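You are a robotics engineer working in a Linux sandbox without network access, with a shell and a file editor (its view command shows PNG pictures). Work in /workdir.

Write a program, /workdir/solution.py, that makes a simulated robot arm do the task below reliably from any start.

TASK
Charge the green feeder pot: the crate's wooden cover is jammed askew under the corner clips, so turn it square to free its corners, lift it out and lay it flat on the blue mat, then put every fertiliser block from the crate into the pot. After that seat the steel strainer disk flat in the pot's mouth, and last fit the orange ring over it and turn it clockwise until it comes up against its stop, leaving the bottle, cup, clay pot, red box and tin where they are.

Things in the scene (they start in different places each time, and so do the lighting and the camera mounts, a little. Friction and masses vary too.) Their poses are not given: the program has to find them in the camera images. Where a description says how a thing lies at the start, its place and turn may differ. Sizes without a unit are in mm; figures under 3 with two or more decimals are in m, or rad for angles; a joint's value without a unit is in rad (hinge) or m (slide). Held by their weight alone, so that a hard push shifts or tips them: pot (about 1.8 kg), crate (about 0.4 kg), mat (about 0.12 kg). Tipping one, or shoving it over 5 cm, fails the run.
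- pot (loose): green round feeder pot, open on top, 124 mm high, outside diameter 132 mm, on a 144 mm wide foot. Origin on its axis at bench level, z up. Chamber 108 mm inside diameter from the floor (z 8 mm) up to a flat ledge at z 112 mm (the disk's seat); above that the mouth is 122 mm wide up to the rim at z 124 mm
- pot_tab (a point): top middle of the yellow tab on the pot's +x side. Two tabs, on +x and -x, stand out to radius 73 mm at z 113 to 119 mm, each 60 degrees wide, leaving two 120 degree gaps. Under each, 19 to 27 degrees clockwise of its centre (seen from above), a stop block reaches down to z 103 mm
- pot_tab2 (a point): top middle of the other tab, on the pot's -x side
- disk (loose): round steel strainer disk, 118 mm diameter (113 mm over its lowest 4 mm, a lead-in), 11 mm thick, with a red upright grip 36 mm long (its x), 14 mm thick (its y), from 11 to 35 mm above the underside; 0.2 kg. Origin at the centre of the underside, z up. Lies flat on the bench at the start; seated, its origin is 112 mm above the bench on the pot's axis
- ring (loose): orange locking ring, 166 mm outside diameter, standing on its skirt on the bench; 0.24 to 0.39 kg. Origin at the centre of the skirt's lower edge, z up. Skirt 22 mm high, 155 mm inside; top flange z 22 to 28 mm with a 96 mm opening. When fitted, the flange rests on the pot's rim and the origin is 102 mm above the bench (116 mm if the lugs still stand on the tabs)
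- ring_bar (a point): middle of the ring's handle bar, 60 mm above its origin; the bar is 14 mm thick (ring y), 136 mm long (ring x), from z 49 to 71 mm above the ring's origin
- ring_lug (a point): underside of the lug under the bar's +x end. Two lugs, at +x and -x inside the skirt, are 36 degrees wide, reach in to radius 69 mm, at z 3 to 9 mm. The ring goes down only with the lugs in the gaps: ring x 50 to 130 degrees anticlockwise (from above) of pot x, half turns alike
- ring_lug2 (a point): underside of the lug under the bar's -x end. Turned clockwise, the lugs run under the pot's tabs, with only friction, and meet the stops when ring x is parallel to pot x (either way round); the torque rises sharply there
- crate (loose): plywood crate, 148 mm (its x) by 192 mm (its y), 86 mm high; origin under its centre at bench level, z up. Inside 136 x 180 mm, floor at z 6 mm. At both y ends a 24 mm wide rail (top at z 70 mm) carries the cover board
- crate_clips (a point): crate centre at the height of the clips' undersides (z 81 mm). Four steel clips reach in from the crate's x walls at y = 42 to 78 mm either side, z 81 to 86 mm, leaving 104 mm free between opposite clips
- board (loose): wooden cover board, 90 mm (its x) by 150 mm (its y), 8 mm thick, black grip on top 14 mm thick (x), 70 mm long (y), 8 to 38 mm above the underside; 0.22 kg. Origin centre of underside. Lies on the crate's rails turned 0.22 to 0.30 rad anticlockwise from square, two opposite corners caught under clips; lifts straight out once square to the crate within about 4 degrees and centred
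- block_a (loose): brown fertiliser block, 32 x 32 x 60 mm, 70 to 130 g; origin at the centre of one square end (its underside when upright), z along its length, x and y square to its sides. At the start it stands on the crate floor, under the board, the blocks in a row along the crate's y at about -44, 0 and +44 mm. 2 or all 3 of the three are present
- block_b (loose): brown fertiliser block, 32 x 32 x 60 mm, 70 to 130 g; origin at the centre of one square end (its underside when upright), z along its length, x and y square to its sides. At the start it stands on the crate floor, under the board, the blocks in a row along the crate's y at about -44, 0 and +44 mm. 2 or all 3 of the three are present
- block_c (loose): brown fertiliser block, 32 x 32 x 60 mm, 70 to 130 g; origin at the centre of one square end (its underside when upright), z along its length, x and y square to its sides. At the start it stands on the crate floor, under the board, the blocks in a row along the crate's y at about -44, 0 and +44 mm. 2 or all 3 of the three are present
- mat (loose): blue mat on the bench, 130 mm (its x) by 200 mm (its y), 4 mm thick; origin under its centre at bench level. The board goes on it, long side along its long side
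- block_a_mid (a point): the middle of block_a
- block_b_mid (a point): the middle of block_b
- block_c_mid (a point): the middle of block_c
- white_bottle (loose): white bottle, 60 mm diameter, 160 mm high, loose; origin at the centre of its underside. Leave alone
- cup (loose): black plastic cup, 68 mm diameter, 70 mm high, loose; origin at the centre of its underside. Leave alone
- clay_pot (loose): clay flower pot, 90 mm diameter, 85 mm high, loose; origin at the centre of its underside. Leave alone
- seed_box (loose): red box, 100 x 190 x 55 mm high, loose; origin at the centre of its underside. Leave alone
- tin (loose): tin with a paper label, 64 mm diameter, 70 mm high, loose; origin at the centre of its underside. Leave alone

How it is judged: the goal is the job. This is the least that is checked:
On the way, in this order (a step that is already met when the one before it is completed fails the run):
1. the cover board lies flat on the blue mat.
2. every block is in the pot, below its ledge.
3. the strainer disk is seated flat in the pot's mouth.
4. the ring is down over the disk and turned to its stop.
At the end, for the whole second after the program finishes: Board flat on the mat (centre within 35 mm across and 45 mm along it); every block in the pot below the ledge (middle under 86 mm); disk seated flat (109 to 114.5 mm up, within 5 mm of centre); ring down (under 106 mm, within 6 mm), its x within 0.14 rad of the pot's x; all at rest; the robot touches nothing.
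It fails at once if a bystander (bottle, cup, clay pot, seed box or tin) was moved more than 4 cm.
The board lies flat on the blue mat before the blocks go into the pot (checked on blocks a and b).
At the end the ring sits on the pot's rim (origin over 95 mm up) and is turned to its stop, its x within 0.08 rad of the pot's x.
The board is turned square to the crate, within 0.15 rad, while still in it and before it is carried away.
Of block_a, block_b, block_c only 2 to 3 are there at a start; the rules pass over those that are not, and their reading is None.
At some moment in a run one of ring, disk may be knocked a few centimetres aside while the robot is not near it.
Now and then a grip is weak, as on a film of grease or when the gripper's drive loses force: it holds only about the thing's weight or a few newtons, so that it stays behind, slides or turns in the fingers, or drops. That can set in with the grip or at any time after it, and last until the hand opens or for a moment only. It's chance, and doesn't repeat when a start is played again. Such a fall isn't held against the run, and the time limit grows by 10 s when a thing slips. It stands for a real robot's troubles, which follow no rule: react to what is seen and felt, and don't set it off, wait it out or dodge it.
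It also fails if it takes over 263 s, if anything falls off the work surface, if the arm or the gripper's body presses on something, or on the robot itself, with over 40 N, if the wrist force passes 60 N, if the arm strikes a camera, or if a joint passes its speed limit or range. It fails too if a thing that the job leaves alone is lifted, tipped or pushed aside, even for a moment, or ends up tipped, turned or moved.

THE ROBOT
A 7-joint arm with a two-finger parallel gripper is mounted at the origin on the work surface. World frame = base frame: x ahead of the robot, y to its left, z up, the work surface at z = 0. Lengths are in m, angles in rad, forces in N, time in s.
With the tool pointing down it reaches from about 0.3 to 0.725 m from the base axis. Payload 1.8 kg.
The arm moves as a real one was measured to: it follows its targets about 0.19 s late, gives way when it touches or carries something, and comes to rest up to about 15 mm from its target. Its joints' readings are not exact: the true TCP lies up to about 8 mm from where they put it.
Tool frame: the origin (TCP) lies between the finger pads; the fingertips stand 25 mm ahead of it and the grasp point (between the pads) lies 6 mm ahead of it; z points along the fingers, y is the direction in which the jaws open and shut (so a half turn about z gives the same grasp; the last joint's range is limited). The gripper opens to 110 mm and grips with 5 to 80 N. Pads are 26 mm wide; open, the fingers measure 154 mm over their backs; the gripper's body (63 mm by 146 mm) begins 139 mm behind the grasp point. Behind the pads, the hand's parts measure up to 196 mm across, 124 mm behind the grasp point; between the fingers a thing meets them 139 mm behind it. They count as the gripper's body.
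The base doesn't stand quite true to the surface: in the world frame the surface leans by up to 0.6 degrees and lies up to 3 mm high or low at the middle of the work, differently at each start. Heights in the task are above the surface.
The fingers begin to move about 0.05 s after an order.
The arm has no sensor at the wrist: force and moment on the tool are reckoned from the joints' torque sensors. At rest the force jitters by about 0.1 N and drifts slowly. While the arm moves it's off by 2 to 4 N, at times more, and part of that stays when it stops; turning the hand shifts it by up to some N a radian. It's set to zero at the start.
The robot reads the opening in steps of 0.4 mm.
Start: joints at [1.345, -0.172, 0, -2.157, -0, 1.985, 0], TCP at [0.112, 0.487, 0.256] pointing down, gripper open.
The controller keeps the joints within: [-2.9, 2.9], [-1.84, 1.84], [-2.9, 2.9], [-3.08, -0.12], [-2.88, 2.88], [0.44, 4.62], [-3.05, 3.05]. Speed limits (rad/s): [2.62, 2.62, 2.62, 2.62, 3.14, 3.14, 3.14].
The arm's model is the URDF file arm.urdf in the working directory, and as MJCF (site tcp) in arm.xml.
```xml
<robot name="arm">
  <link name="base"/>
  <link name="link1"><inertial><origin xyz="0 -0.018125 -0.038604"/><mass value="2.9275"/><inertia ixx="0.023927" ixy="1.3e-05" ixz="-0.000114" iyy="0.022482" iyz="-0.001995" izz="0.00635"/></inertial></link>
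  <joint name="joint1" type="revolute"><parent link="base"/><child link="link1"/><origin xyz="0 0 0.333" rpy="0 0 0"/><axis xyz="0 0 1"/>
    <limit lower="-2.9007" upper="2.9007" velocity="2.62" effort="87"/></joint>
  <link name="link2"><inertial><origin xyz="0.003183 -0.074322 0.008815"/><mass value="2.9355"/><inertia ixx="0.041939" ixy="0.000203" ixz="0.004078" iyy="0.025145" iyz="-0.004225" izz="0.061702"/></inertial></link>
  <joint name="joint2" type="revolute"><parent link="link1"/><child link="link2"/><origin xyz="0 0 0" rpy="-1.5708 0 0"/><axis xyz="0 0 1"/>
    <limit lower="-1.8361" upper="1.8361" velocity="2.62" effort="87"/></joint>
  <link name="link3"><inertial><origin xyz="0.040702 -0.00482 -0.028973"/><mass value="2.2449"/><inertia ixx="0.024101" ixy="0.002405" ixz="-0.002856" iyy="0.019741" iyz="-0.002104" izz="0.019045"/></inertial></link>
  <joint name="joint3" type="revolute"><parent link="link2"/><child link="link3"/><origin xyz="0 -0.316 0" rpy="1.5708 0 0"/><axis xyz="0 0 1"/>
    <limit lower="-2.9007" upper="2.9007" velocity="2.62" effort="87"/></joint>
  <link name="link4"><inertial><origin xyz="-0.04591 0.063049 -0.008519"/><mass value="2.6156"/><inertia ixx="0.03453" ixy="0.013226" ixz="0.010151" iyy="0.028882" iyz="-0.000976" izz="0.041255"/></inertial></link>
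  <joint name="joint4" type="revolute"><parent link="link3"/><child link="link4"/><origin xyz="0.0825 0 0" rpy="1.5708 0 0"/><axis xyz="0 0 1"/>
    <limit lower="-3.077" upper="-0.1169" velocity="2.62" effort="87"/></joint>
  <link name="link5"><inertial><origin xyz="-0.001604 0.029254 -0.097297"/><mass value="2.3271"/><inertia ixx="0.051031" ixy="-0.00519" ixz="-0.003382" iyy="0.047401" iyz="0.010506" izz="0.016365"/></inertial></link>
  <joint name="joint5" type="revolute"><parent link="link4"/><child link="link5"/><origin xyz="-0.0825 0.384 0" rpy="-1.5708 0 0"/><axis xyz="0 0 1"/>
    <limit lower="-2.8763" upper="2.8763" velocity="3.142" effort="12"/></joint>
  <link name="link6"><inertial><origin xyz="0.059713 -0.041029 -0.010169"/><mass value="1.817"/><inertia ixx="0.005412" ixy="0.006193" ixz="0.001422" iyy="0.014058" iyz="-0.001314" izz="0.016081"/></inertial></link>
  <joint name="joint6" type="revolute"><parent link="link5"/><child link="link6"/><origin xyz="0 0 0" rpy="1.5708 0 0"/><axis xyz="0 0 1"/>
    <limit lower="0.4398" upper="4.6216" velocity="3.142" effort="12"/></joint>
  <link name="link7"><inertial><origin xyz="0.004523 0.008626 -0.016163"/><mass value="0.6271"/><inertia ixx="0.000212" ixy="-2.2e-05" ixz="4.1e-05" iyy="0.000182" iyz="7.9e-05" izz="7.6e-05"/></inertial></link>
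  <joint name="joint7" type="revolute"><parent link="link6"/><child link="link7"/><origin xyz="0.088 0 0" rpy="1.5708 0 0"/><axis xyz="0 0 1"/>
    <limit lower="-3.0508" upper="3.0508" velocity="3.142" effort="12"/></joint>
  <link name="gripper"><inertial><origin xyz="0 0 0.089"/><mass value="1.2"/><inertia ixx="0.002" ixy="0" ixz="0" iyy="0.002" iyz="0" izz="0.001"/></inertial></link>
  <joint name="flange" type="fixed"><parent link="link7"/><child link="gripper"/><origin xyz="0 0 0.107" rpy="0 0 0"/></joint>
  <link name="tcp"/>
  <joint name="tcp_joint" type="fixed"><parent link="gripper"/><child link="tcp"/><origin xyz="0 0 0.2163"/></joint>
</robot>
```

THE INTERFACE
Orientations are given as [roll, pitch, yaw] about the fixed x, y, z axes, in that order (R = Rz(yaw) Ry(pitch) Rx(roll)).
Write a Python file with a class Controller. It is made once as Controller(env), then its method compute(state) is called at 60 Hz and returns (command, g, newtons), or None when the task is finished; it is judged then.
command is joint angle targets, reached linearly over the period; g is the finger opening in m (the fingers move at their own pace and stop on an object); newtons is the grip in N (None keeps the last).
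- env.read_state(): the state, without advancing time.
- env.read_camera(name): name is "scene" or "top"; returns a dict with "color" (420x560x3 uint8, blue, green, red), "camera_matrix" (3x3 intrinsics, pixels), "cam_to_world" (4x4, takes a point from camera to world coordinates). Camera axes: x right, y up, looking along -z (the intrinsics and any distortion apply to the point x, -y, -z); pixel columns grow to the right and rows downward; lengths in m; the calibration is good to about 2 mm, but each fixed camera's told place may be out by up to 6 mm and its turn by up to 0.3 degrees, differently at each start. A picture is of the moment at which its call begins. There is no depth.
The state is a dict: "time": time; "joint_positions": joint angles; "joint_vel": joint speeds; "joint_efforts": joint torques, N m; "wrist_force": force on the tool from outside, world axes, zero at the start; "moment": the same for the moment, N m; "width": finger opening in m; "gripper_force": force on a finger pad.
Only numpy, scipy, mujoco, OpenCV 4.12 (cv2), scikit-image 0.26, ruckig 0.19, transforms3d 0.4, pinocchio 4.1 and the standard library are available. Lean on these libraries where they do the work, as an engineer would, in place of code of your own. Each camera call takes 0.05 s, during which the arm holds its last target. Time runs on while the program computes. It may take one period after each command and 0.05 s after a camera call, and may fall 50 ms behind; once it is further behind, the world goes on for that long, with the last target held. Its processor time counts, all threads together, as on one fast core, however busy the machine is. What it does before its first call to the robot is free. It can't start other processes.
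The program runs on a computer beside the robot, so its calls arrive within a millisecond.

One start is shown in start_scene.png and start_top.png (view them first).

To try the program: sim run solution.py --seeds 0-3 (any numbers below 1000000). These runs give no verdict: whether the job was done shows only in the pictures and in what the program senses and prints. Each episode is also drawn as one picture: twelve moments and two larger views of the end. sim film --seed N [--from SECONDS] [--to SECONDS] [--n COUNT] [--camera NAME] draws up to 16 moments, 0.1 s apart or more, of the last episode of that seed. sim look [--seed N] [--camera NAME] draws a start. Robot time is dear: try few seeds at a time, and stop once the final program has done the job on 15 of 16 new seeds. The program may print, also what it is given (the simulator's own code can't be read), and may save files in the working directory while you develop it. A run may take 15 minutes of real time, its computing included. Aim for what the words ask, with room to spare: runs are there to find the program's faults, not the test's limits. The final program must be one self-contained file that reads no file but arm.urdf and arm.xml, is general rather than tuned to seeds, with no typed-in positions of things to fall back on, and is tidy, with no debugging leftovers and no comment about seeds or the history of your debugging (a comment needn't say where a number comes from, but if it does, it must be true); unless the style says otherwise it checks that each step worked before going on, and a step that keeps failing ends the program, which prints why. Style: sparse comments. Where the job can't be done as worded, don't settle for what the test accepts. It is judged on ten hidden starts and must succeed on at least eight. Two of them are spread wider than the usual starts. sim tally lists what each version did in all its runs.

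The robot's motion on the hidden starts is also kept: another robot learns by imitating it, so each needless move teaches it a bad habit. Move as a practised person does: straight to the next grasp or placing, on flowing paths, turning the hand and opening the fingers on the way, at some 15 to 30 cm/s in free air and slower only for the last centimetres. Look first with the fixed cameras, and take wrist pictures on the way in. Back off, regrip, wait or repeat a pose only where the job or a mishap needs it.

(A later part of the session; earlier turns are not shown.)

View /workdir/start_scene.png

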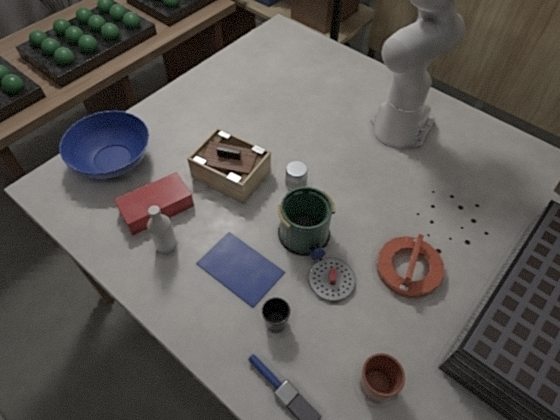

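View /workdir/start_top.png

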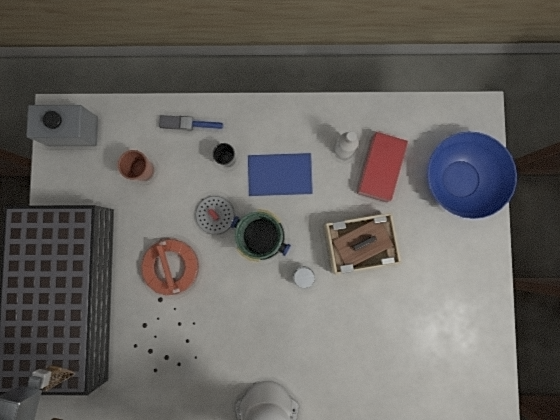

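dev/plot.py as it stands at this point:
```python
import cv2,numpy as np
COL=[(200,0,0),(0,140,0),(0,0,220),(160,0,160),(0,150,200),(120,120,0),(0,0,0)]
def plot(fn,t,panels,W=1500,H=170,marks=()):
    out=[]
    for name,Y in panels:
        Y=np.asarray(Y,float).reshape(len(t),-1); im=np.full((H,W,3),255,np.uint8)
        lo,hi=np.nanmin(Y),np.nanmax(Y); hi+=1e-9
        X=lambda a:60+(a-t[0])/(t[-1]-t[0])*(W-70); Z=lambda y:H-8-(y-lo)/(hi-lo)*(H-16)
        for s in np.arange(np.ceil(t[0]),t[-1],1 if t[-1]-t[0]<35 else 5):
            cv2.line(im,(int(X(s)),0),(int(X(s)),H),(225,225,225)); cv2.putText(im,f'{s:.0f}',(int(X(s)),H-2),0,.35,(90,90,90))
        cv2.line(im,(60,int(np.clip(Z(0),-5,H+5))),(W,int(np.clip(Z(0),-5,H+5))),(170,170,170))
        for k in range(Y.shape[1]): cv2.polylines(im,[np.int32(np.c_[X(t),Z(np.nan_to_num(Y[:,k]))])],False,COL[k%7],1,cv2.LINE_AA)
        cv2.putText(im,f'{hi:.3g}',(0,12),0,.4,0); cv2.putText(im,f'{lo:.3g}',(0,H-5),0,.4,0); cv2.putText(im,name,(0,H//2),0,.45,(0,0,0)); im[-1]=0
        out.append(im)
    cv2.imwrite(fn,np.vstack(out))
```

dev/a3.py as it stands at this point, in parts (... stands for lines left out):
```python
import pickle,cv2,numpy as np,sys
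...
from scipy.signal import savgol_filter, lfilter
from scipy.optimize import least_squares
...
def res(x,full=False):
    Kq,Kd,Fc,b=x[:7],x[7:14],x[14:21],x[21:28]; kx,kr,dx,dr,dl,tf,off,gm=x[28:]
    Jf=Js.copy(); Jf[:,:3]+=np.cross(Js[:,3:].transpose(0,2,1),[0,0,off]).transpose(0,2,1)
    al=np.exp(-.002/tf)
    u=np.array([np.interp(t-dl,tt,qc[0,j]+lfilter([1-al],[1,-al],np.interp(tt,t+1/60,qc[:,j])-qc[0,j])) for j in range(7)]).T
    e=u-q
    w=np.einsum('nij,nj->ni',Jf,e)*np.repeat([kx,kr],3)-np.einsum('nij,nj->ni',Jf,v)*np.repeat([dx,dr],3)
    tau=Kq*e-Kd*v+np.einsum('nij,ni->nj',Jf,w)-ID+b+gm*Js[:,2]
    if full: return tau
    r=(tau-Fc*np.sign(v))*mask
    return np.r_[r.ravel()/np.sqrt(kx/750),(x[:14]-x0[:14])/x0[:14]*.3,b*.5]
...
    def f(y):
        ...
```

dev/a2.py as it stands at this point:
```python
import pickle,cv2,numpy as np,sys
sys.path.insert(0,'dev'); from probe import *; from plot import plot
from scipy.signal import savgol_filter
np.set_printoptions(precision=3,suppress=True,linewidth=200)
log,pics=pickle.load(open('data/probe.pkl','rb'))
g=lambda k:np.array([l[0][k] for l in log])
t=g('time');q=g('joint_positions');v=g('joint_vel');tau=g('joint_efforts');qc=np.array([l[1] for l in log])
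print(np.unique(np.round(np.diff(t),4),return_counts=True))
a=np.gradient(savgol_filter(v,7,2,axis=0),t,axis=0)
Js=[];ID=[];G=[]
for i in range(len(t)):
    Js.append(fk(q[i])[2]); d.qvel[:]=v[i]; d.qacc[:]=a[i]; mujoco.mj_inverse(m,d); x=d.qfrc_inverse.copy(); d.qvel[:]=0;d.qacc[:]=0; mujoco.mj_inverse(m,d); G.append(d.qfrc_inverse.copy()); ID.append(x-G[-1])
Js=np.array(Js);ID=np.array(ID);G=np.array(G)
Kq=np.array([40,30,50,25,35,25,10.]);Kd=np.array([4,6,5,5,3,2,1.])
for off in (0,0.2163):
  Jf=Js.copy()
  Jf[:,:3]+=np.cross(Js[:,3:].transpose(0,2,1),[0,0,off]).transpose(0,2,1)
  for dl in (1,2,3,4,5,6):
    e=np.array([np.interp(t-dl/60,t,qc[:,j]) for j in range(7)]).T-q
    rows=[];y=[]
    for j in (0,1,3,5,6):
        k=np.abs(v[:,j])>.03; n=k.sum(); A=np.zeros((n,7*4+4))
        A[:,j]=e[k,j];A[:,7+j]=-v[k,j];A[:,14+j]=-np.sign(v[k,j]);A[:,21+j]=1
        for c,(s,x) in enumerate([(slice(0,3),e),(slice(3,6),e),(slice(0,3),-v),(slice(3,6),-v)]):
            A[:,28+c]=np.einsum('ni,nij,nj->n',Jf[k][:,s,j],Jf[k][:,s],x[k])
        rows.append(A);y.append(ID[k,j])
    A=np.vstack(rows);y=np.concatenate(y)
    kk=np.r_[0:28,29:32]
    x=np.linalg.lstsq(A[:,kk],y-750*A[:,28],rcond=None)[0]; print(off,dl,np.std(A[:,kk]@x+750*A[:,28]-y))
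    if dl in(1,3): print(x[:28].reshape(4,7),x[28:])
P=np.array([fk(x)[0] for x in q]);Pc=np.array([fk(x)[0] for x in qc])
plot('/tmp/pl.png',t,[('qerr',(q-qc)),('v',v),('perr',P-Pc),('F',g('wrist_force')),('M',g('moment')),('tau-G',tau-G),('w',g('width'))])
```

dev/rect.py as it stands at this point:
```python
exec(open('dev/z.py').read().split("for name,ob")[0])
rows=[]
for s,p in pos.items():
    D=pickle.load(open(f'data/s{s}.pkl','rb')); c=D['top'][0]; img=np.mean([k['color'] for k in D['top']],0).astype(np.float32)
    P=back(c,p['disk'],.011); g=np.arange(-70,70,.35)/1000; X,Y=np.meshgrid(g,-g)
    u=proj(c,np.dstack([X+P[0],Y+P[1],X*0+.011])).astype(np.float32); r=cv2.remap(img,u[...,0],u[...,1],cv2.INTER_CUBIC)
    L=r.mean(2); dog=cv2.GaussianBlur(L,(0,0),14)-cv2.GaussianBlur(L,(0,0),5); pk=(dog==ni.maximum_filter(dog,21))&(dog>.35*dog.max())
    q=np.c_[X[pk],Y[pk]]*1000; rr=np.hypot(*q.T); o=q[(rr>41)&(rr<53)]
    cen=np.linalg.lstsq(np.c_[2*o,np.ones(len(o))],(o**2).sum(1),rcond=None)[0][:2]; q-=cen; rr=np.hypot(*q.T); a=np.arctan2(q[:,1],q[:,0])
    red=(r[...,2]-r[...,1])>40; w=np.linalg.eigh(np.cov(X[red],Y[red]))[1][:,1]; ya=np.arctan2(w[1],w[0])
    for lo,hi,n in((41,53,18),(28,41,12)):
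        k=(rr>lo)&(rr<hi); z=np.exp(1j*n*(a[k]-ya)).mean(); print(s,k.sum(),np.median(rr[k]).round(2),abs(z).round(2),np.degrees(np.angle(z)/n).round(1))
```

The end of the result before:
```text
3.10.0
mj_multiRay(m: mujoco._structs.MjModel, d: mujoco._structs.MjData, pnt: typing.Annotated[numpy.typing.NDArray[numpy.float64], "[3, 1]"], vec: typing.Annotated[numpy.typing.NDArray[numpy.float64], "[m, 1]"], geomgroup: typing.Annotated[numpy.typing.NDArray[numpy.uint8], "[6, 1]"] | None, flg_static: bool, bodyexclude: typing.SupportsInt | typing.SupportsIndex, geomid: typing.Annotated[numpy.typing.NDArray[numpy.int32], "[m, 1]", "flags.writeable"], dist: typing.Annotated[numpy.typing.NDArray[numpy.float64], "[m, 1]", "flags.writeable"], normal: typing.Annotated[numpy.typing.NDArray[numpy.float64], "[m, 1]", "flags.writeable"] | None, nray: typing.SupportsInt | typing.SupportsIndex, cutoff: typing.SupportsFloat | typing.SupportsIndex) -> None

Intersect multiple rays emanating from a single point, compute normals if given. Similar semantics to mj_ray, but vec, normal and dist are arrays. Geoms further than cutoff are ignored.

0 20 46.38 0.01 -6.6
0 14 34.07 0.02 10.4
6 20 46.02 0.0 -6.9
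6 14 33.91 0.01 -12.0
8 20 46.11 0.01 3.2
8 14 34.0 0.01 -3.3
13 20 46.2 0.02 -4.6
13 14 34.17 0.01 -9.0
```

```bash
cd /workdir; sed -i 's/(41,53,18),(28,41,12)/(41,53,20),(28,41,14)/' dev/rect.py; python dev/rect.py
cat > solution.py <<'E'
"""Charge the feeder pot: cover off, blocks in, strainer disk seated, locking ring turned home."""
from dataclasses import dataclass
from functools import cached_property

import cv2
import mujoco
import numpy as np
from scipy.linalg import block_diag
from scipy.spatial.transform import Rotation

cv2.setNumThreads(1)

MM = 1e-3
DT = 1 / 60
X, Y, Z = np.eye(3)


class Failure(Exception):
    pass


# ---------------------------------------------------------------- geometry

def rotation(vec):
    return cv2.Rodrigues(np.asarray(vec, float))[0]


def pose(x=0.0, y=0.0, z=0.0, yaw=0.0, pitch=0.0):
    T = np.eye(4)
    T[:3, :3] = rotation(Z * yaw) @ rotation(Y * pitch)
    T[:3, 3] = x, y, z
    return T


def yaw_of(T):
    """Heading of a frame, read from its y axis so that pitch does not affect it."""
    return np.arctan2(-T[0, 1], T[1, 1])


def carry(T, points):
    return points @ T[:3, :3].T + T[:3, 3]


def displaced(T, twist):
    """T moved by a small twist (shift, turn) about the world origin."""
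    out = T.copy()
    out[:3, :3] = rotation(twist[3:]) @ T[:3, :3]
    out[:3, 3] += twist[:3] + np.cross(twist[3:], T[:3, 3])
    return out


def twists_about(point):
    """Columns: the world twists of unit shifts along, and unit turns about, x, y, z at a point."""
    B = np.eye(6)
    B[:3, 3:] = np.cross(point, np.eye(3)).T
    return B


def nearest(angle, to, period=np.pi):
    return to + (angle - to + period / 2) % period - period / 2


def unit(v):
    return v / np.linalg.norm(v, axis=-1, keepdims=True)


def polar(radius, angle):
    return np.stack([radius * np.cos(angle), radius * np.sin(angle)], -1)


# ---------------------------------------------------------------- what things look like (sizes in mm)

CHANNELS = {'blue': (1, -.5, -.5), 'warm': (-1, 0, 1), 'red': (0, -1, 1), 'cool': (1, 0, -1),
            'green': (-.5, 1, -.5), 'yellow': (-1, .5, .5), 'dark': (-1 / 3, -1 / 3, -1 / 3)}


@dataclass
class Marks:
    """Points on a thing's outline, or spots and lines on its faces, that stand out in one colour channel."""
    channel: str
    contrast: float
    points: np.ndarray
    tangents: np.ndarray
    faces: np.ndarray = None
    against: tuple = ()


def outline(polygon, z0, z1, step=7.0):
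    """Samples on a prism's edges, each with the normals of the two faces that meet there."""
    a = np.c_[polygon, np.zeros(len(polygon))]
    b = np.roll(a, -1, 0)
    normals = unit(np.cross(b - a, Z))
    rows = []
    for i, n in enumerate(normals):
        for p, q, other in ((a[i] + Z * z0, b[i] + Z * z0, -Z), (a[i] + Z * z1, b[i] + Z * z1, Z),
                            (a[i] + Z * z0, a[i] + Z * z1, normals[i - 1])):
            count = round(np.linalg.norm(q - p) / step)
            rows += [(p + (q - p) * (k + .5) / count, unit(q - p), n, other) for k in range(count)]
    return np.array(rows)


def rectangle(sx, sy):
    return np.array([(-1, -1), (1, -1), (1, 1), (-1, 1)]) * (sx / 2, sy / 2)


def circle(radius, sides=48, phase=0.0):
    return polar(radius, phase + np.arange(sides) * 2 * np.pi / sides)


def placed(rows, R, shift=(0, 0, 0)):
    rows = rows @ np.transpose(R)
    rows[:, 0] += shift
    return rows


def edges(channel, contrast, *parts, against=()):
    rows = np.concatenate(parts)
    return Marks(channel, contrast, rows[:, 0] * MM, rows[:, 1], rows[:, 2:], against)


def lines(channel, contrast, xy, z, directions):
    return Marks(channel, contrast, np.c_[xy, np.full(len(xy), z)] * MM, np.c_[directions, np.zeros(len(xy))])


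HALF_TURN = np.diag([-1.0, -1.0, 1.0])
Z_TO_X = np.array([Z, X, Y])
Z_TO_Y = Z_TO_X.T
FINGER = np.array([(0, 0), (3, 0), (15, 25), (25, 50), (33, 75), (38, 100), (0, 100)], float)


def build_marks():
    tab = np.radians(np.r_[-27:28:6, 153:208:6])
    holes = np.r_[circle(46, 20), circle(34, 14, np.pi / 14)]
    spigot = placed(outline(circle(16, 12), 84, 96), Z_TO_Y, (0, 0, 30))
    opening = outline(circle(48.9, 16, np.pi / 16), 22, 28)
    opening[:, 2] *= -1
    opening = opening[np.abs(opening[:, 1, 2]) < .5]
    opening = opening[opening[:, 3, 2] > 0]
    return {
        'mat': [edges('blue', .15, outline(rectangle(130, 200), 0, 4, 10))],
        'crate': [edges('warm', .08, outline(rectangle(148, 192), 0, 86))],
        'board': [edges('red', .05, outline(rectangle(90, 150), 0, 8), against=('crate',)),
                  edges('cool', .1, outline(rectangle(14, 70), 8, 38, 5), against=('board', 'crate'))],
        'pot': [edges('dark', .2, outline(circle(66), 8, 124), outline(circle(72), 0, 8)),
                edges('blue', .1, spigot, placed(spigot, HALF_TURN)),
                lines('yellow', .06, polar(69.5, tab), 119, polar(1, tab + np.pi / 2))],
        'disk': [lines('dark', .08, np.r_[holes, holes], 11, np.repeat(np.eye(2), len(holes), 0)),
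                 edges('red', .15, outline(rectangle(36, 14), 11, 35, 4), against=('disk',))],
        'ring': [edges('warm', .15, outline(circle(84, 16, np.pi / 16), 0, 28), opening,
                       outline(rectangle(136, 14), 49, 71, 4))],
        'block': [edges('warm', .05, outline(rectangle(32, 32), -30, 30, 5))],
        'finger': [edges('warm', .08, placed(outline(FINGER, -13, 13, 5), Z_TO_X))],
    }


def box(size, centre, turn=0.0):
    return dict(type=mujoco.mjtGeom.mjGEOM_BOX, size=np.array(size) / 2 * MM, pos=np.array(centre) * MM,
                quat=(np.cos(turn / 2), 0, 0, np.sin(turn / 2)))


def cylinder(radius, z0, z1, y=0.0):
    return dict(type=mujoco.mjtGeom.mjGEOM_CYLINDER, size=np.array([radius, (z1 - z0) / 2, 0]) * MM,
                pos=np.array([0, y, (z0 + z1) / 2]) * MM)


def capsule(radius, a, b):
    return dict(type=mujoco.mjtGeom.mjGEOM_CAPSULE, size=(radius * MM, 0, 0), fromto=np.r_[a, b] * MM)


def tube(inner, outer, z0, z1, angles=np.arange(16) * np.pi / 8):
    width = 2 * outer * np.tan(np.pi / 16)
    return [box((outer - inner, width, z1 - z0), (*polar((inner + outer) / 2, a), (z0 + z1) / 2), a) for a in angles]


def build_solids():
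    """Rough solids by body and part, used for lines of sight and clearances."""
    sides = (-1, 1)
    finger = [box((26, (t0 + t1) / 2, h1 - h0), (0, (t0 + t1) / 4, (h0 + h1) / 2))
              for (t0, h0), (t1, h1) in zip(FINGER[1:-2], FINGER[2:-1])]
    finger = {'finger': finger, 'hand': [box((30, 43, 55), (0, 21.5, 128))]}
    block = {'block': [box((32, 32, 60), (0, 0, 0))]}
    return {
        'mat': {'mat': [box((130, 200, 4), (0, 0, 2))]},
        'crate': {'crate': [box((148, 192, 6), (0, 0, 3))]
                  + [box((6, 192, 86), (71 * s, 0, 43)) for s in sides]
                  + [box((148, 6, 86), (0, 93 * s, 43)) for s in sides]
                  + [box((136, 24, 10), (0, 78 * s, 65)) for s in sides],
                  'clip': [box((16, 36, 5), (60 * s, 60 * t, 83.5)) for s in sides for t in sides]},
        'board': {'board': [box((90, 150, 8), (0, 0, 4))], 'handle': [box((14, 70, 30), (0, 0, 23))]},
        'pot': {'pot': [cylinder(72, 0, 8)] + tube(56, 65.5, 8, 124),
                'tab': tube(66, 73, 113, 119, np.radians([-18, 0, 18, 162, 180, 198])),
                'spigot': [box((32, 30, 32), (0, 81 * s, 30)) for s in sides]},
        'disk': {'disk': [cylinder(59, 0, 11)], 'grip': [box((36, 14, 24), (0, 0, 23))]},
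        'ring': {'ring': tube(48, 82.5, 22, 28) + tube(77.5, 82.5, 0, 22) + [box((136, 14, 22), (0, 0, 60))]
                 + [box((14, 14, 22), (61 * s, 0, 39)) for s in sides]},
        'block0': block, 'block1': block, 'block2': block,
        'finger0': finger, 'finger1': finger,
    }


ARM_SOLIDS = {
    'link2': [capsule(80, (0, 0, 0), (0, -316, 0))],
    'link3': [capsule(75, (82, 60, 0), (82, -60, 0))],
    'link4': [capsule(70, (0, 0, 0), (-82, 130, 0))],
    'link5': [capsule(62, (0, 0, -250), (0, 70, -60)), capsule(60, (0, 80, 0), (0, 0, 0))],
    'link6': [capsule(55, (0, 0, 0), (88, 0, 0))],
    'link7': [cylinder(50, -85, 107), box((60, 66, 36), (42, 42, 82), np.pi / 4)],
    'gripper': [box((63, 146, 76), (0, 0, 45))],
}
WARM_PARTS = ('finger', 'ring', 'crate', 'board', 'block', 'grip', 'tab')
FINGER_TIP = 25 * MM
FLIP = np.diag([1.0, -1.0, -1.0, 1.0])


class World:
    """The arm's kinematics and the present belief about where things are.

    The hand frame has its origin between the fingertips, y along the jaws and z back up the fingers.
    """

    def __init__(self):
        spec = mujoco.MjSpec.from_file('arm.xml')
        parts = {}
        solids = {name: {'hand': geoms} for name, geoms in ARM_SOLIDS.items()} | build_solids()
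        for name, groups in solids.items():
            body = spec.body(name) if name in ARM_SOLIDS else spec.worldbody.add_body(name=name, mocap=True)
            for part, geoms in groups.items():
                for geom in geoms:
                    label = f'g{len(parts)}'
                    body.add_geom(name=label, contype=0, conaffinity=0, **geom)
                    parts[label] = part
        self.model = spec.compile()
        self.data = mujoco.MjData(self.model)
        self.parts = np.array([parts[self.model.geom(i).name] for i in range(self.model.ngeom)] + ['none'])
        self.marks = build_marks()
        self.poses = {}
        for name in solids.keys() - ARM_SOLIDS.keys():
            self.forget(name)

    def stage(self, name, T):
        i = self.model.body(name).mocapid[0]
        self.data.mocap_pos[i] = T[:3, 3]
        mujoco.mju_mat2Quat(self.data.mocap_quat[i], T[:3, :3].ravel())

    def put(self, name, T):
        self.poses[name] = T
        self.stage(name, T)

    def forget(self, name):
        self.poses.pop(name, None)
        self.stage(name, pose(z=-5))

    def rays(self, origin, targets):
        """Part hit by each ray, and how far beyond its target."""
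        vec = targets - origin
        reach = np.linalg.norm(vec, axis=1)
        ids, dist = np.empty(len(vec), np.int32), np.empty(len(vec))
        mujoco.mj_multiRay(self.model, self.data, origin, (vec / reach[:, None]).ravel(), None, True, -1,
                           ids, dist, None, len(vec), 3.0)
        return self.parts[ids], np.where(ids < 0, 1.0, dist - reach)


# ---------------------------------------------------------------- pictures

class View:
    """One picture, scaled so that the bench is white, with the pose of its camera."""

    def __init__(self, shot, T):
        self.raw, self.K, self.T = shot['color'], shot['camera_matrix'], T
        self.white = np.median(self.raw[100:340:6, 120:440:6].reshape(-1, 3), 0)
        self.cache = {}

    def channel(self, name):
        if name not in self.cache:
            image = cv2.transform(self.raw.astype(np.float32), (CHANNELS[name] / self.white)[None])
            self.cache[name] = cv2.GaussianBlur(image, (5, 5), .7)
        return self.cache[name]

    def sample(self, name, uv):
        flat = uv.reshape(len(uv), -1, 2).astype(np.float32)
        return cv2.remap(self.channel(name), flat, None, cv2.INTER_LINEAR,
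                         borderMode=cv2.BORDER_REPLICATE).reshape(uv.shape[:-1])

    def project(self, points):
        """Pixels, and their derivatives by the points."""
        M = self.K @ (self.T[:3, :3] * (1, -1, -1)).T
        h = (points - self.T[:3, 3]) @ M.T
        uv = h[..., :2] / h[..., 2:]
        return uv, (M[:2] - uv[..., None] * M[2]) / h[..., 2, None, None]


@dataclass
class Sighting:
    """The marks of one kind that a camera should see."""
    view: View
    marks: Marks
    local: np.ndarray
    across: np.ndarray

    def response(self, uv):
        """How much the picture at uv (mark, ..., 2) looks like each mark."""
        n = self.across.reshape(-1, *[1] * (uv.ndim - 2), 2)
        at = lambda k: self.view.sample(self.marks.channel, uv + k * n)
        raw = at(0) - (at(-2) + at(2)) / 2 if self.marks.faces is None else at(-1) - at(1)
        return raw / self.marks.contrast

    def pixels(self, T):
        return self.view.project(carry(T, self.local))

    def offsets(self, T, reach):
        """Pixel offset from each mark to its best match, the match's weight, and the derivative by a twist."""
        uv, J = self.pixels(T)
        steps = np.arange(-reach, reach + .1, .5)
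        profile = self.response(uv[:, None] + steps[:, None] * self.across[:, None])
        best = profile.argmax(1)
        k, rows = best.clip(1, len(steps) - 2), np.arange(len(uv))
        a, b, c = profile[rows, k - 1], profile[rows, k], profile[rows, k + 1]
        offset = steps[k] + .25 * (c - a) / np.maximum(2 * b - a - c, 1e-6)
        weight = np.where(best == k, np.clip(b - .3, 0, 1), 0)
        g = np.einsum('ni,nij->nj', self.across, J)
        return np.where(best == k, offset, 0), weight, np.c_[g, np.cross(carry(T, self.local), g)]


OWN_PART = {('board', 'cool'): 'handle', ('pot', 'blue'): 'spigot', ('pot', 'yellow'): 'tab', ('disk', 'red'): 'grip'}


def sight(world, name, T, views):
    """Sightings of a thing at pose T: the marks that are unhidden and have a contrasting background."""
    kind = name.rstrip('012')
    world.stage(name, T)
    mujoco.mj_kinematics(world.model, world.data)
    found = []
    for view in views:
        eye = view.T[:3, 3]
        for marks in world.marks[kind]:
            own = OWN_PART.get((kind, marks.channel), kind)
            local, tangents = marks.points, marks.tangents @ T[:3, :3].T
            points = carry(T, local)
            out = unit(np.cross(points - eye, tangents) + 1e-12)
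            if marks.faces is None:
                part, beyond = world.rays(eye, points)
                keep = (part == own) & (beyond > -4 * MM) & ((eye - points) @ T[:3, 2] > .2)
            else:
                faces = marks.faces @ T[:3, :3].T
                rim = np.einsum('nij,nj->ni', faces, points - eye).prod(1) < 0
                out *= np.sign(np.einsum('nij,nj->n', faces, out))[:, None]
                local, tangents, points, out = local[rim], tangents[rim], points[rim], out[rim]
                inner, _ = world.rays(eye, points - 2.5 * MM * out)
                outer, beyond = world.rays(eye, points + 3.5 * MM * out)
                alike = [own, 'hand', *(WARM_PARTS if marks.channel in ('warm', 'red', 'cool') else ('tab', 'spigot'))]
                keep = (inner == own) & (beyond > -12 * MM) & (~np.isin(outer, alike) | np.isin(outer, marks.against))
            uv, J = view.project(points)
            keep &= (uv > 5).all(1) & (uv < np.array(view.raw.shape[1::-1]) - 6).all(1)
            if keep.any():
                along = np.einsum('nij,nj->ni', J[keep], tangents[keep])
                across = unit(along[:, ::-1] * (1, -1))
                across *= np.sign(np.einsum('ni,nij,nj->n', across, J[keep], out[keep]))[:, None]
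                found.append(Sighting(view, marks, local[keep], across))
    return found


def shift_scores(sightings, T, shifts):
    """Match, from -1 to 1, for each trial shift of the thing."""
    total, count = np.zeros(len(shifts)), 0
    for s in sightings:
        uv, J = s.pixels(T)
        total += np.tanh(s.response(uv[:, None] + shifts @ J.mean(0).T)).sum(0)
        count += len(uv)
    return total / (count + 5)


def grid(reach, step, u=X, v=Y):
    k = np.arange(-round(reach / step), round(reach / step) + 1) * step
    return (k[:, None, None] * u + k[:, None] * v).reshape(-1, 3)


def normal_equations(sightings, T, reach):
    """Robust information matrix and vector for a twist of the thing, and the share of marks matched."""
    H, g, matched, count = np.zeros((6, 6)), np.zeros(6), 0, 0
    for s in sightings:
        offset, weight, A = s.offsets(T, reach)
        matched += ((weight > .1) & (np.abs(offset) < 1)).sum()
        count += len(offset)
        weight = weight / (1 + (offset / (.3 * reach)) ** 2) / MARK_SIGMA ** 2
        H += A.T @ (A * weight[:, None])
        g += A.T @ (weight * offset)
    return H, g, matched / (count + 3)


MARK_SIGMA = 0.8
FLAT = np.array([20, 20, 1e-3, 1e-3, 1e-3, 300]) * MM


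def refine(world, name, T, views, spread=FLAT):
    """Pose near T that best fits the pictures, and the share of marks matched."""
    B = twists_about(T[:3, 3]) * spread
    start, x, share = T, np.zeros(6), 0.0
    for reach in (3, 2):
        sightings = sight(world, name, T, views)
        for _ in range(3):
            H, g, share = normal_equations(sightings, T, reach)
            x += np.linalg.solve(B.T @ H @ B + np.eye(6), B.T @ g - x)
            T = displaced(start, B @ x)
    return T, share


def search(world, name, T, views, reach, turns, step=3 * MM):
    """Best match among level shifts and turns of T."""
    shifts, best = grid(reach, step), (-1.0, T)
    for turn in turns:
        trial = displaced(T, twists_about(T[:3, 3])[:, 5] * turn)
        scores = shift_scores(sight(world, name, trial, views), trial, shifts)
        if scores.max() > best[0]:
            best = scores.max(), pose(*shifts[scores.argmax()]) @ trial
    return best


# channel, level, height of the patch, its inner and outer radius, radius of the plain margin round it
PATCHES = {'mat': ('blue', .15, 4, 0, 65, 0), 'crate': ('warm', .08, 75, 0, 80, 0), 'pot': ('green', .03, 110, 50, 66, 85),
           'ring': ('warm', .25, 28, 50, 82, 98), 'disk': ('red', .15, 30, 0, 12, 45), 'board': ('red', .08, 8, 0, 50, 0)}
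CELL = 4 * MM
BENCH = np.stack(np.meshgrid(np.arange(.15, .9, CELL), np.arange(-.6, .6, CELL), indexing='ij'), -1)


def patches(view, kind, count):
    """Likeliest places for a thing, going by its colour alone."""
    channel, level, height, inner, outer, margin = PATCHES[kind]
    uv, _ = view.project(np.dstack([BENCH, np.full(BENCH.shape[:2], height * MM)]))
    mask = (view.sample(channel, uv) > level).astype(np.float32)
    r = np.hypot(*np.mgrid[-36:37, -36:37]) * CELL / MM
    core = (r >= inner) & (r <= outer)
    rest = ~core & (r <= margin) if margin else (r > 1.6 * outer) & (r <= 1.8 * outer)
    fit = cv2.filter2D(mask, -1, core / core.sum() - rest / rest.sum(), borderType=cv2.BORDER_CONSTANT)
    places = []
    while len(places) < count and fit.max() > .25:
        places.append(BENCH[np.unravel_index(fit.argmax(), fit.shape)])
        fit[np.linalg.norm(BENCH - places[-1], axis=2) < 70 * MM] = 0
    return places
E
cat > dev/vis.py <<'E'
import sys,pickle,time; sys.path.insert(0,'/workdir')
from solution import *
np.set_printoptions(precision=3,suppress=True,linewidth=200)
def overlay(world,name,T,view,S=90,out=400,sg=None):
    c=np.round(view.project(T[:3,3]+[0,0,{'pot':.06,'crate':.04,'ring':.03,'finger0':.05}.get(name,0)])[0])+.5; k=out/S
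    im=cv2.resize(cv2.convertScaleAbs(cv2.getRectSubPix(view.raw,(S,S),tuple(map(float,c))),alpha=1.3),(out,out),interpolation=cv2.INTER_CUBIC)
    for s,TT in (sg or [(s,T) for s in sight(world,name,T,[view])]):
        uv,_=s.pixels(TT); off,w,_=s.offsets(TT,2)
        for p,n,o,ww in zip(uv,s.across,off,w):
            f=lambda p:tuple(np.int32(((p-c)*k+out/2-.5)*16))
            cv2.circle(im,f(p),20,(0,255,0) if ww>.1 else (0,0,255),-1,cv2.LINE_AA,4)
            if ww>.1: cv2.line(im,f(p),f(p+n*o*2),(0,255,255),1,cv2.LINE_AA,4)
    return im
def tile(fn,ims,n=4):
    ims=ims+[ims[0]*0]*(-len(ims)%n); cv2.imwrite(fn,np.vstack([np.hstack(ims[i:i+n]) for i in range(0,len(ims),n)]))
E
cat > dev/t1.py <<'E'
from vis import *
w=World(); ims=[]
for s in range(24):
    D=pickle.load(open(f'data/s{s}.pkl','rb')); w.data.qpos[:]=D['state']['joint_positions']
    top,sc=[View(D[n][0],D[n][0]['cam_to_world']) for n in('top','scene')]
    for n in list(w.poses): w.forget(n)
    out=[];t0=time.process_time()
    for n in('pot','mat','crate','ring','disk'):
        c=[search(w,n,pose(*p),[top],dict(mat=.04,crate=.03).get(n,.012),np.arange(-np.pi/2,np.pi/2,.13),.004) for p in patches(top,n,2)]
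        c.sort(key=lambda a:-a[0]); T,sh=refine(w,n,c[0][1],[top]); w.put(n,T)
        _,T2=search(w,n,T,[sc],.018,[0]); T2,sh2=refine(w,n,T2,[sc])
        out.append(f"{n} {[round(float(a[0]),2) for a in c]} {sh:.2f} {sh2:.2f} {((T2-T)[:2,3]*1000).round(1)} {np.degrees(yaw_of(T2)-yaw_of(T)):.1f}")
        if s in(0,8) and n!='mat': ims+=[overlay(w,n,T,top,60 if n=='disk' else 90),overlay(w,n,T2,sc,60 if n=='disk' else 95)]
    print(s,round(time.process_time()-t0,2),' | '.join(out))
tile('/tmp/o.png',ims)
E
python dev/t1.py
```

View /tmp/o.png

```text
0 20 46.38 1.0 -0.0
0 14 34.07 1.0 0.2
6 20 46.02 1.0 0.7
6 14 33.91 1.0 0.8
8 20 46.11 0.99 1.4
8 14 34.0 0.99 1.2
13 20 46.2 0.99 0.3
13 14 34.17 1.0 0.2
0 1.55 pot [0.62] 0.78 0.80 [-3.7 -3.4] 1.4 | mat [0.7, 0.18] 0.96 0.91 [-5.5 -2.7] 0.4 | crate [0.52, 0.44] 0.23 0.16 [19.8 12.7] 2.9 | ring [0.71, 0.13] 0.91 0.49 [-10.6  -4.8] 6.0 | disk [0.77, 0.12] 0.79 0.83 [-7.2 -3.2] 0.1
1 1.4 pot [0.64] 0.78 0.74 [ 9.8 -2.8] -7.9 | mat [0.69, 0.2] 0.96 0.84 [10.6 -4.1] 0.2 | crate [0.47, 0.38] 0.76 0.86 [ 8.6 -3.6] 0.3 | ring [0.74, 0.1] 0.96 0.76 [ 7.6 -5.7] 0.0 | disk [0.78, 0.18] 0.78 0.77 [10.  -3.6] 0.2
2 0.91 pot [0.65] 0.74 0.75 [-6.5  3.3] 0.2 | mat [0.59, 0.14] 0.96 0.70 [-7.3  2. ] 0.1 | crate [0.56, 0.35] 0.89 0.78 [-5.9  7.5] -0.3 | ring [0.65] 0.92 0.82 [-10.2  -2.3] 1.2 | disk [0.8, 0.18] 0.89 0.71 [-8.5  0.7] 0.4
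3 1.0 pot [0.64] 0.86 0.74 [3.2 5.8] -1.8 | mat [0.6, 0.17] 0.96 0.48 [-0.4  2.5] 0.1 | crate [0.44, 0.37] 0.74 0.94 [3.8 7.2] -0.1 | ring [0.72] 0.92 0.88 [2.6 1.5] 0.3 | disk [0.7, 0.14] 0.66 0.68 [2. 4.] 0.1
4 1.0 pot [0.57] 0.87 0.76 [-6.  -2.6] -0.2 | mat [0.61, 0.24] 0.94 0.80 [-5.7 -4. ] 0.1 | crate [0.47, 0.35] 0.80 0.80 [-6.7 -9.7] 0.1 | ring [0.74, 0.04] 0.97 0.71 [-10.9  -3.5] -0.4 | disk [0.69, 0.17] 0.80 0.68 [-6.1 -1. ] 0.1
5 0.98 pot [0.6] 0.81 0.76 [ 0.7 -3.1] 0.6 | mat [0.61, 0.19] 0.75 0.71 [ 2.9 -4.8] 0.3 | crate [0.49, 0.37] 0.80 0.82 [ 2.3 -6.2] -0.2 | ring [0.71] 0.93 0.75 [-2.8 -5. ] 2.7 | disk [0.68, 0.14] 0.67 0.73 [-1.9 -5. ] 0.5
6 1.09 pot [0.6] 0.86 0.62 [ 1.2 -2.9] 18.8 | mat [0.48, 0.19] 0.90 0.68 [ 1.7 -1. ] 0.2 | crate [0.49, 0.37] 0.72 0.92 [ 1.4 -2.2] -0.6 | ring [0.76, 0.09] 0.97 0.85 [-2.8 -4.8] -0.5 | disk [0.63, 0.15] 0.75 0.73 [ 1.  -1.6] 0.2
7 0.94 pot [0.66] 0.88 0.72 [-4.6  4.5] 0.1 | mat [0.67, 0.21] 0.96 0.70 [-6.1  1.4] 0.1 | crate [0.47, 0.37] 0.83 0.89 [-6.4  5.6] -0.1 | ring [0.7] 0.95 0.88 [-7.2  1.3] -0.9 | disk [0.7, 0.12] 0.88 0.75 [-5.6  4.4] -0.1
8 1.13 pot [0.61] 0.86 0.67 [9.1 1.7] 1.7 | mat [0.59, 0.21] 0.88 0.51 [ 5.  -1.4] -0.0 | crate [0.41, 0.39] 0.20 0.15 [20.2 -8.9] 0.9 | ring [0.67] 0.89 0.68 [ 4.4 -4.7] -4.5 | disk [0.73, 0.14] 0.82 0.82 [ 9.1 -0.4] -0.3
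9 1.28 pot [0.59] 0.80 0.85 [-6.9  0.8] -8.1 | mat [0.63, 0.18] 0.96 0.51 [-6.2 -1. ] 0.5 | crate [0.42, 0.36] 0.71 0.85 [-7.8 -0.2] -0.8 | ring [0.71] 0.93 0.88 [-9.1 -2.1] 0.4 | disk [0.79, 0.14] 0.88 0.78 [-7.5  0.8] -0.2
10 1.27 pot [0.61] 0.85 0.80 [3.3 3.9] 2.1 | mat [0.65, 0.21] 0.96 0.68 [3.7 3.1] 0.1 | crate [0.39, 0.31] 0.70 0.83 [2.2 2.7] -0.4 | ring [0.59] 0.92 0.88 [1.2 0. ] -0.2 | disk [0.63, 0.2] 0.91 0.68 [2.4 1.1] -0.3
11 1.36 pot [0.58] 0.84 0.59 [ 5.5 -4.1] 1.2 | mat [0.67, 0.24] 0.96 0.64 [ 5.1 -3.3] 0.1 | crate [0.39, 0.31] 0.46 0.72 [ 6.  -6.8] -0.4 | ring [0.6, 0.12] 0.94 0.77 [ 6.5 -4.5] 0.4 | disk [0.7, 0.09] 0.80 0.65 [ 6.2 -3.6] 0.2
12 1.27 pot [0.53] 0.66 0.77 [ 4.2 -7.4] -1.4 | mat [0.7, 0.23] 0.96 0.74 [ 1.9 -7.2] -0.1 | crate [0.48, 0.36] 0.75 0.89 [ 2.7 -5.3] -1.0 | ring [0.74] 0.95 0.86 [ 4.5 -6.3] -1.0 | disk [0.72, 0.19] 0.66 0.73 [ 7.  -4.9] -0.2
13 1.2 pot [0.6] 0.73 0.73 [-9.  -4.2] -3.9 | mat [0.58, 0.18] 0.96 0.81 [-10.6  -7.3] 0.1 | crate [0.46, 0.43] 0.33 0.28 [ 1.8 -6.5] -0.4 | ring [0.65] 0.95 0.89 [-10.8  -8.9] -0.1 | disk [0.78, 0.21] 0.87 0.77 [-9.8 -8.2] 0.2
14 1.23 pot [0.65] 0.85 0.87 [1.  2.4] -3.1 | mat [0.62, 0.21] 0.96 0.88 [-0.9  1.9] 0.1 | crate [0.36, 0.36] 0.47 0.77 [-0.7  4.2] -0.7 | ring [0.72] 0.97 0.73 [1.  0.8] 3.4 | disk [0.74, 0.12] 0.92 0.73 [0.1 1.3] -0.4
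15 1.32 pot [0.56] 0.80 0.75 [0.8 5.1] -0.5 | mat [0.59, 0.2] 0.96 0.48 [-2.9  7.6] -0.1 | crate [0.42, 0.41] 0.79 0.67 [-1.9 10.9] 0.2 | ring [0.66] 0.95 0.62 [-1.7  0.9] -5.2 | disk [0.68, 0.11] 0.68 0.79 [0.  1.8] 0.0
16 1.34 pot [0.57] 0.77 0.67 [10.4 11.6] -6.6 | mat [0.7, 0.23] 0.96 0.47 [10.7 10.5] 0.2 | crate [0.49, 0.33] 0.78 0.89 [10.1 13.2] -0.7 | ring [0.74] 0.93 0.85 [9.9 8.4] 0.1 | disk [0.8, 0.14] 0.92 0.76 [ 9.  10.6] -0.1
17 1.26 pot [0.56] 0.70 0.71 [ 9.1 -2.1] -4.2 | mat [0.51, 0.15] 0.93 0.67 [10.1 -1.8] 0.3 | crate [0.43, 0.32] 0.83 0.89 [11.2 -2.2] -0.2 | ring [0.63] 0.86 0.72 [ 6.5 -7.3] 0.7 | disk [0.68, 0.14] 0.77 0.67 [ 8.  -4.4] 0.2
18 1.28 pot [0.62] 0.80 0.60 [3.3 4.9] -0.0 | mat [0.66, 0.24] 0.93 0.48 [0.1 3.7] -0.1 | crate [0.41, 0.36] 0.65 0.64 [1.  4.9] 0.7 | ring [0.77] 0.96 0.88 [2.  1.7] 1.5 | disk [0.29, 0.13] 0.23 0.19 [  8.5 -14.2] 3.7
19 1.28 pot [0.53] 0.71 0.81 [-7.3 -1.2] 0.4 | mat [0.6, 0.21] 0.96 0.71 [-7.3 -5.8] 0.2 | crate [0.49, 0.36] 0.68 0.81 [-8.8 -0. ] -0.3 | ring [0.68] 0.97 0.84 [-9.8 -4.6] -0.6 | disk [0.72, 0.13] 0.78 0.64 [-9.1 -1.8] -0.1
20 1.11 pot [0.63] 0.86 0.65 [2.4 3.6] -0.0 | mat [0.66, 0.22] 0.96 0.72 [-2.   1.3] -0.5 | crate [0.42, 0.3] 0.16 0.15 [11.9  1.7] -6.9 | ring [0.62] 0.88 0.79 [ 1.1 -0.2] 5.6 | disk [0.74, 0.1] 0.76 0.65 [4.9 3.9] -0.7
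21 1.26 pot [0.52] 0.70 0.74 [-6.3 -5.2] 0.7 | mat [0.5, 0.19] 0.74 0.49 [-9.3 -7.9] 0.4 | crate [0.39, 0.35] 0.63 0.74 [-3.3 -6.7] 1.0 | ring [0.68] 0.96 0.89 [-8.2 -7.7] 0.6 | disk [0.14, 0.14] 0.15 0.15 [ 13.8 -27.4] 14.0
22 1.29 pot [0.69] 0.88 0.83 [-1.6  5.6] -0.6 | mat [0.68, 0.2] 0.96 0.91 [-3.2  5.4] 0.1 | crate [0.37, 0.34] 0.62 0.86 [-1.1  6.7] 0.8 | ring [0.72] 0.96 0.89 [-3.  2.] -0.1 | disk [0.72, 0.25] 0.86 0.78 [-2.5  5.2] -0.1
23 1.3 pot [0.5] 0.64 0.67 [-1.9  4.7] -2.2 | mat [0.64, 0.23] 0.96 0.87 [-4.8  2.5] 0.6 | crate [0.43, 0.35] 0.64 0.77 [-2.4  6.2] -0.1 | ring [0.74] 0.97 0.90 [-6.2  3.2] 0.4 | disk [0.72, 0.1] 0.66 0.77 [-4.   3.6] 0.3
```

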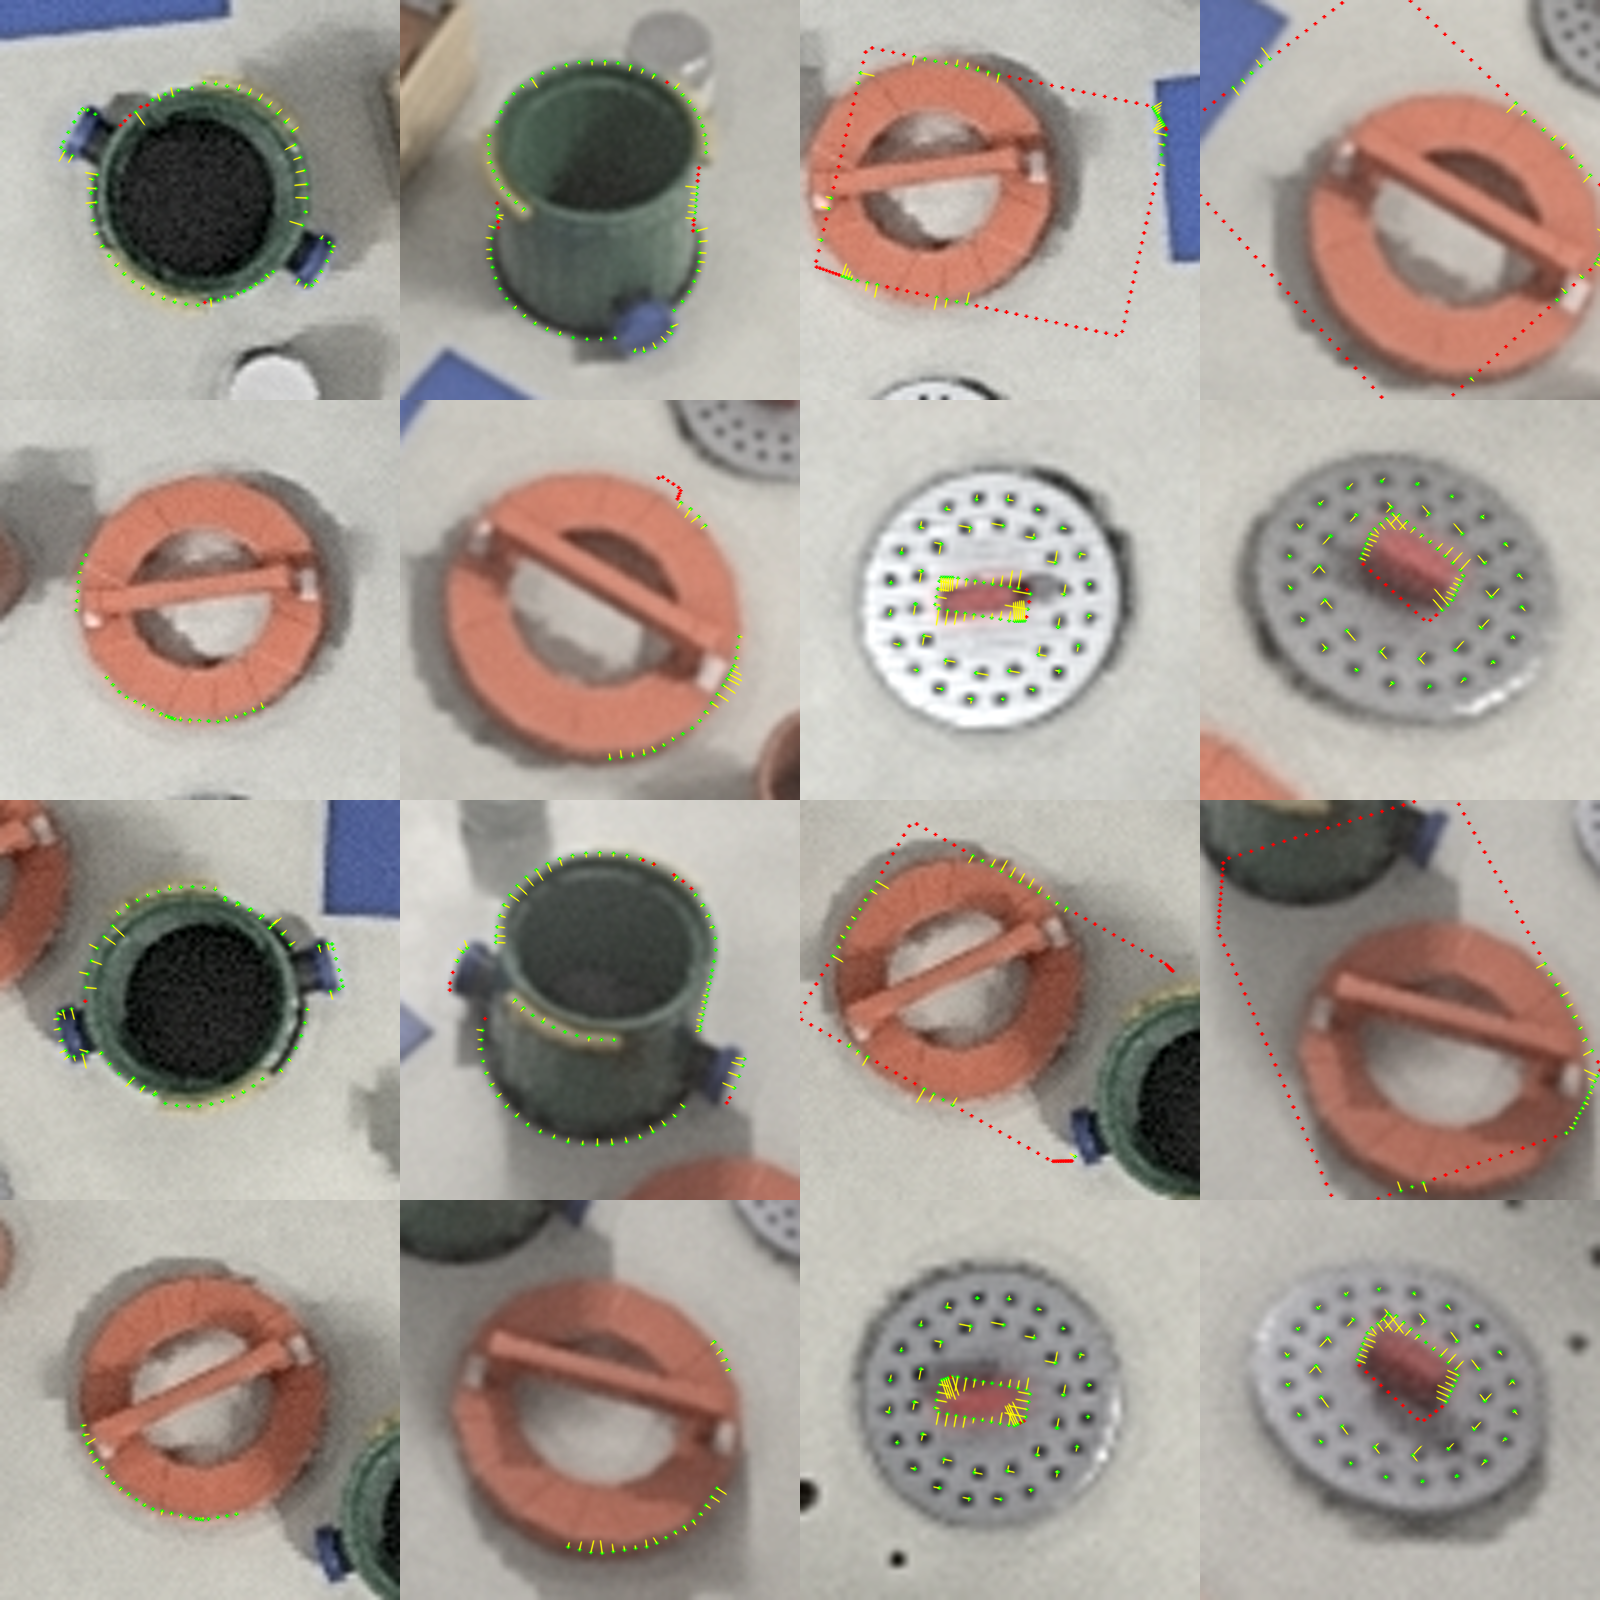

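```bash
cd /workdir; sed -i 's/circle(34, 14, np.pi \/ 14)/circle(34, 14)/' solution.py; cat > dev/t2.py <<'E'
from vis import *
from plot import plot
w=World(); pan=[]
st=np.arange(-8,8.1,.25)
for s in (1,4,9):
    D=pickle.load(open(f'data/s{s}.pkl','rb')); w.data.qpos[:]=D['state']['joint_positions']
    top,sc=[View(D[n][0],D[n][0]['cam_to_world']) for n in('top','scene')]
    n='mat'; T=search(w,n,pose(*patches(top,n,1)[0]),[top],.04,np.arange(-.4,.4,.1))[1]
    for v in (top,sc):
        T=refine(w,n,search(w,n,T,[v],.018,[0])[1],[v])[0]; sg=sight(w,n,T,[v])[0]; uv=sg.pixels(T)[0]
        P=(uv[:,None]+st[:,None]*sg.across[:,None]).astype(np.float32)
        c=cv2.remap(v.raw.astype(np.float32),P,None,cv2.INTER_CUBIC).mean(0)
        Yl=c@[.114,.587,.299]; nm=lambda a:(a-a[-1])/(a[0]-a[-1])
        pan.append((str(s),np.c_[nm(Yl),nm(c[:,0]-c[:,2]),nm((Yl/255)**2.2)]))
plot('/tmp/pl.png',st,pan,W=1000)
E
python dev/t2.py
```

View /tmp/pl.png

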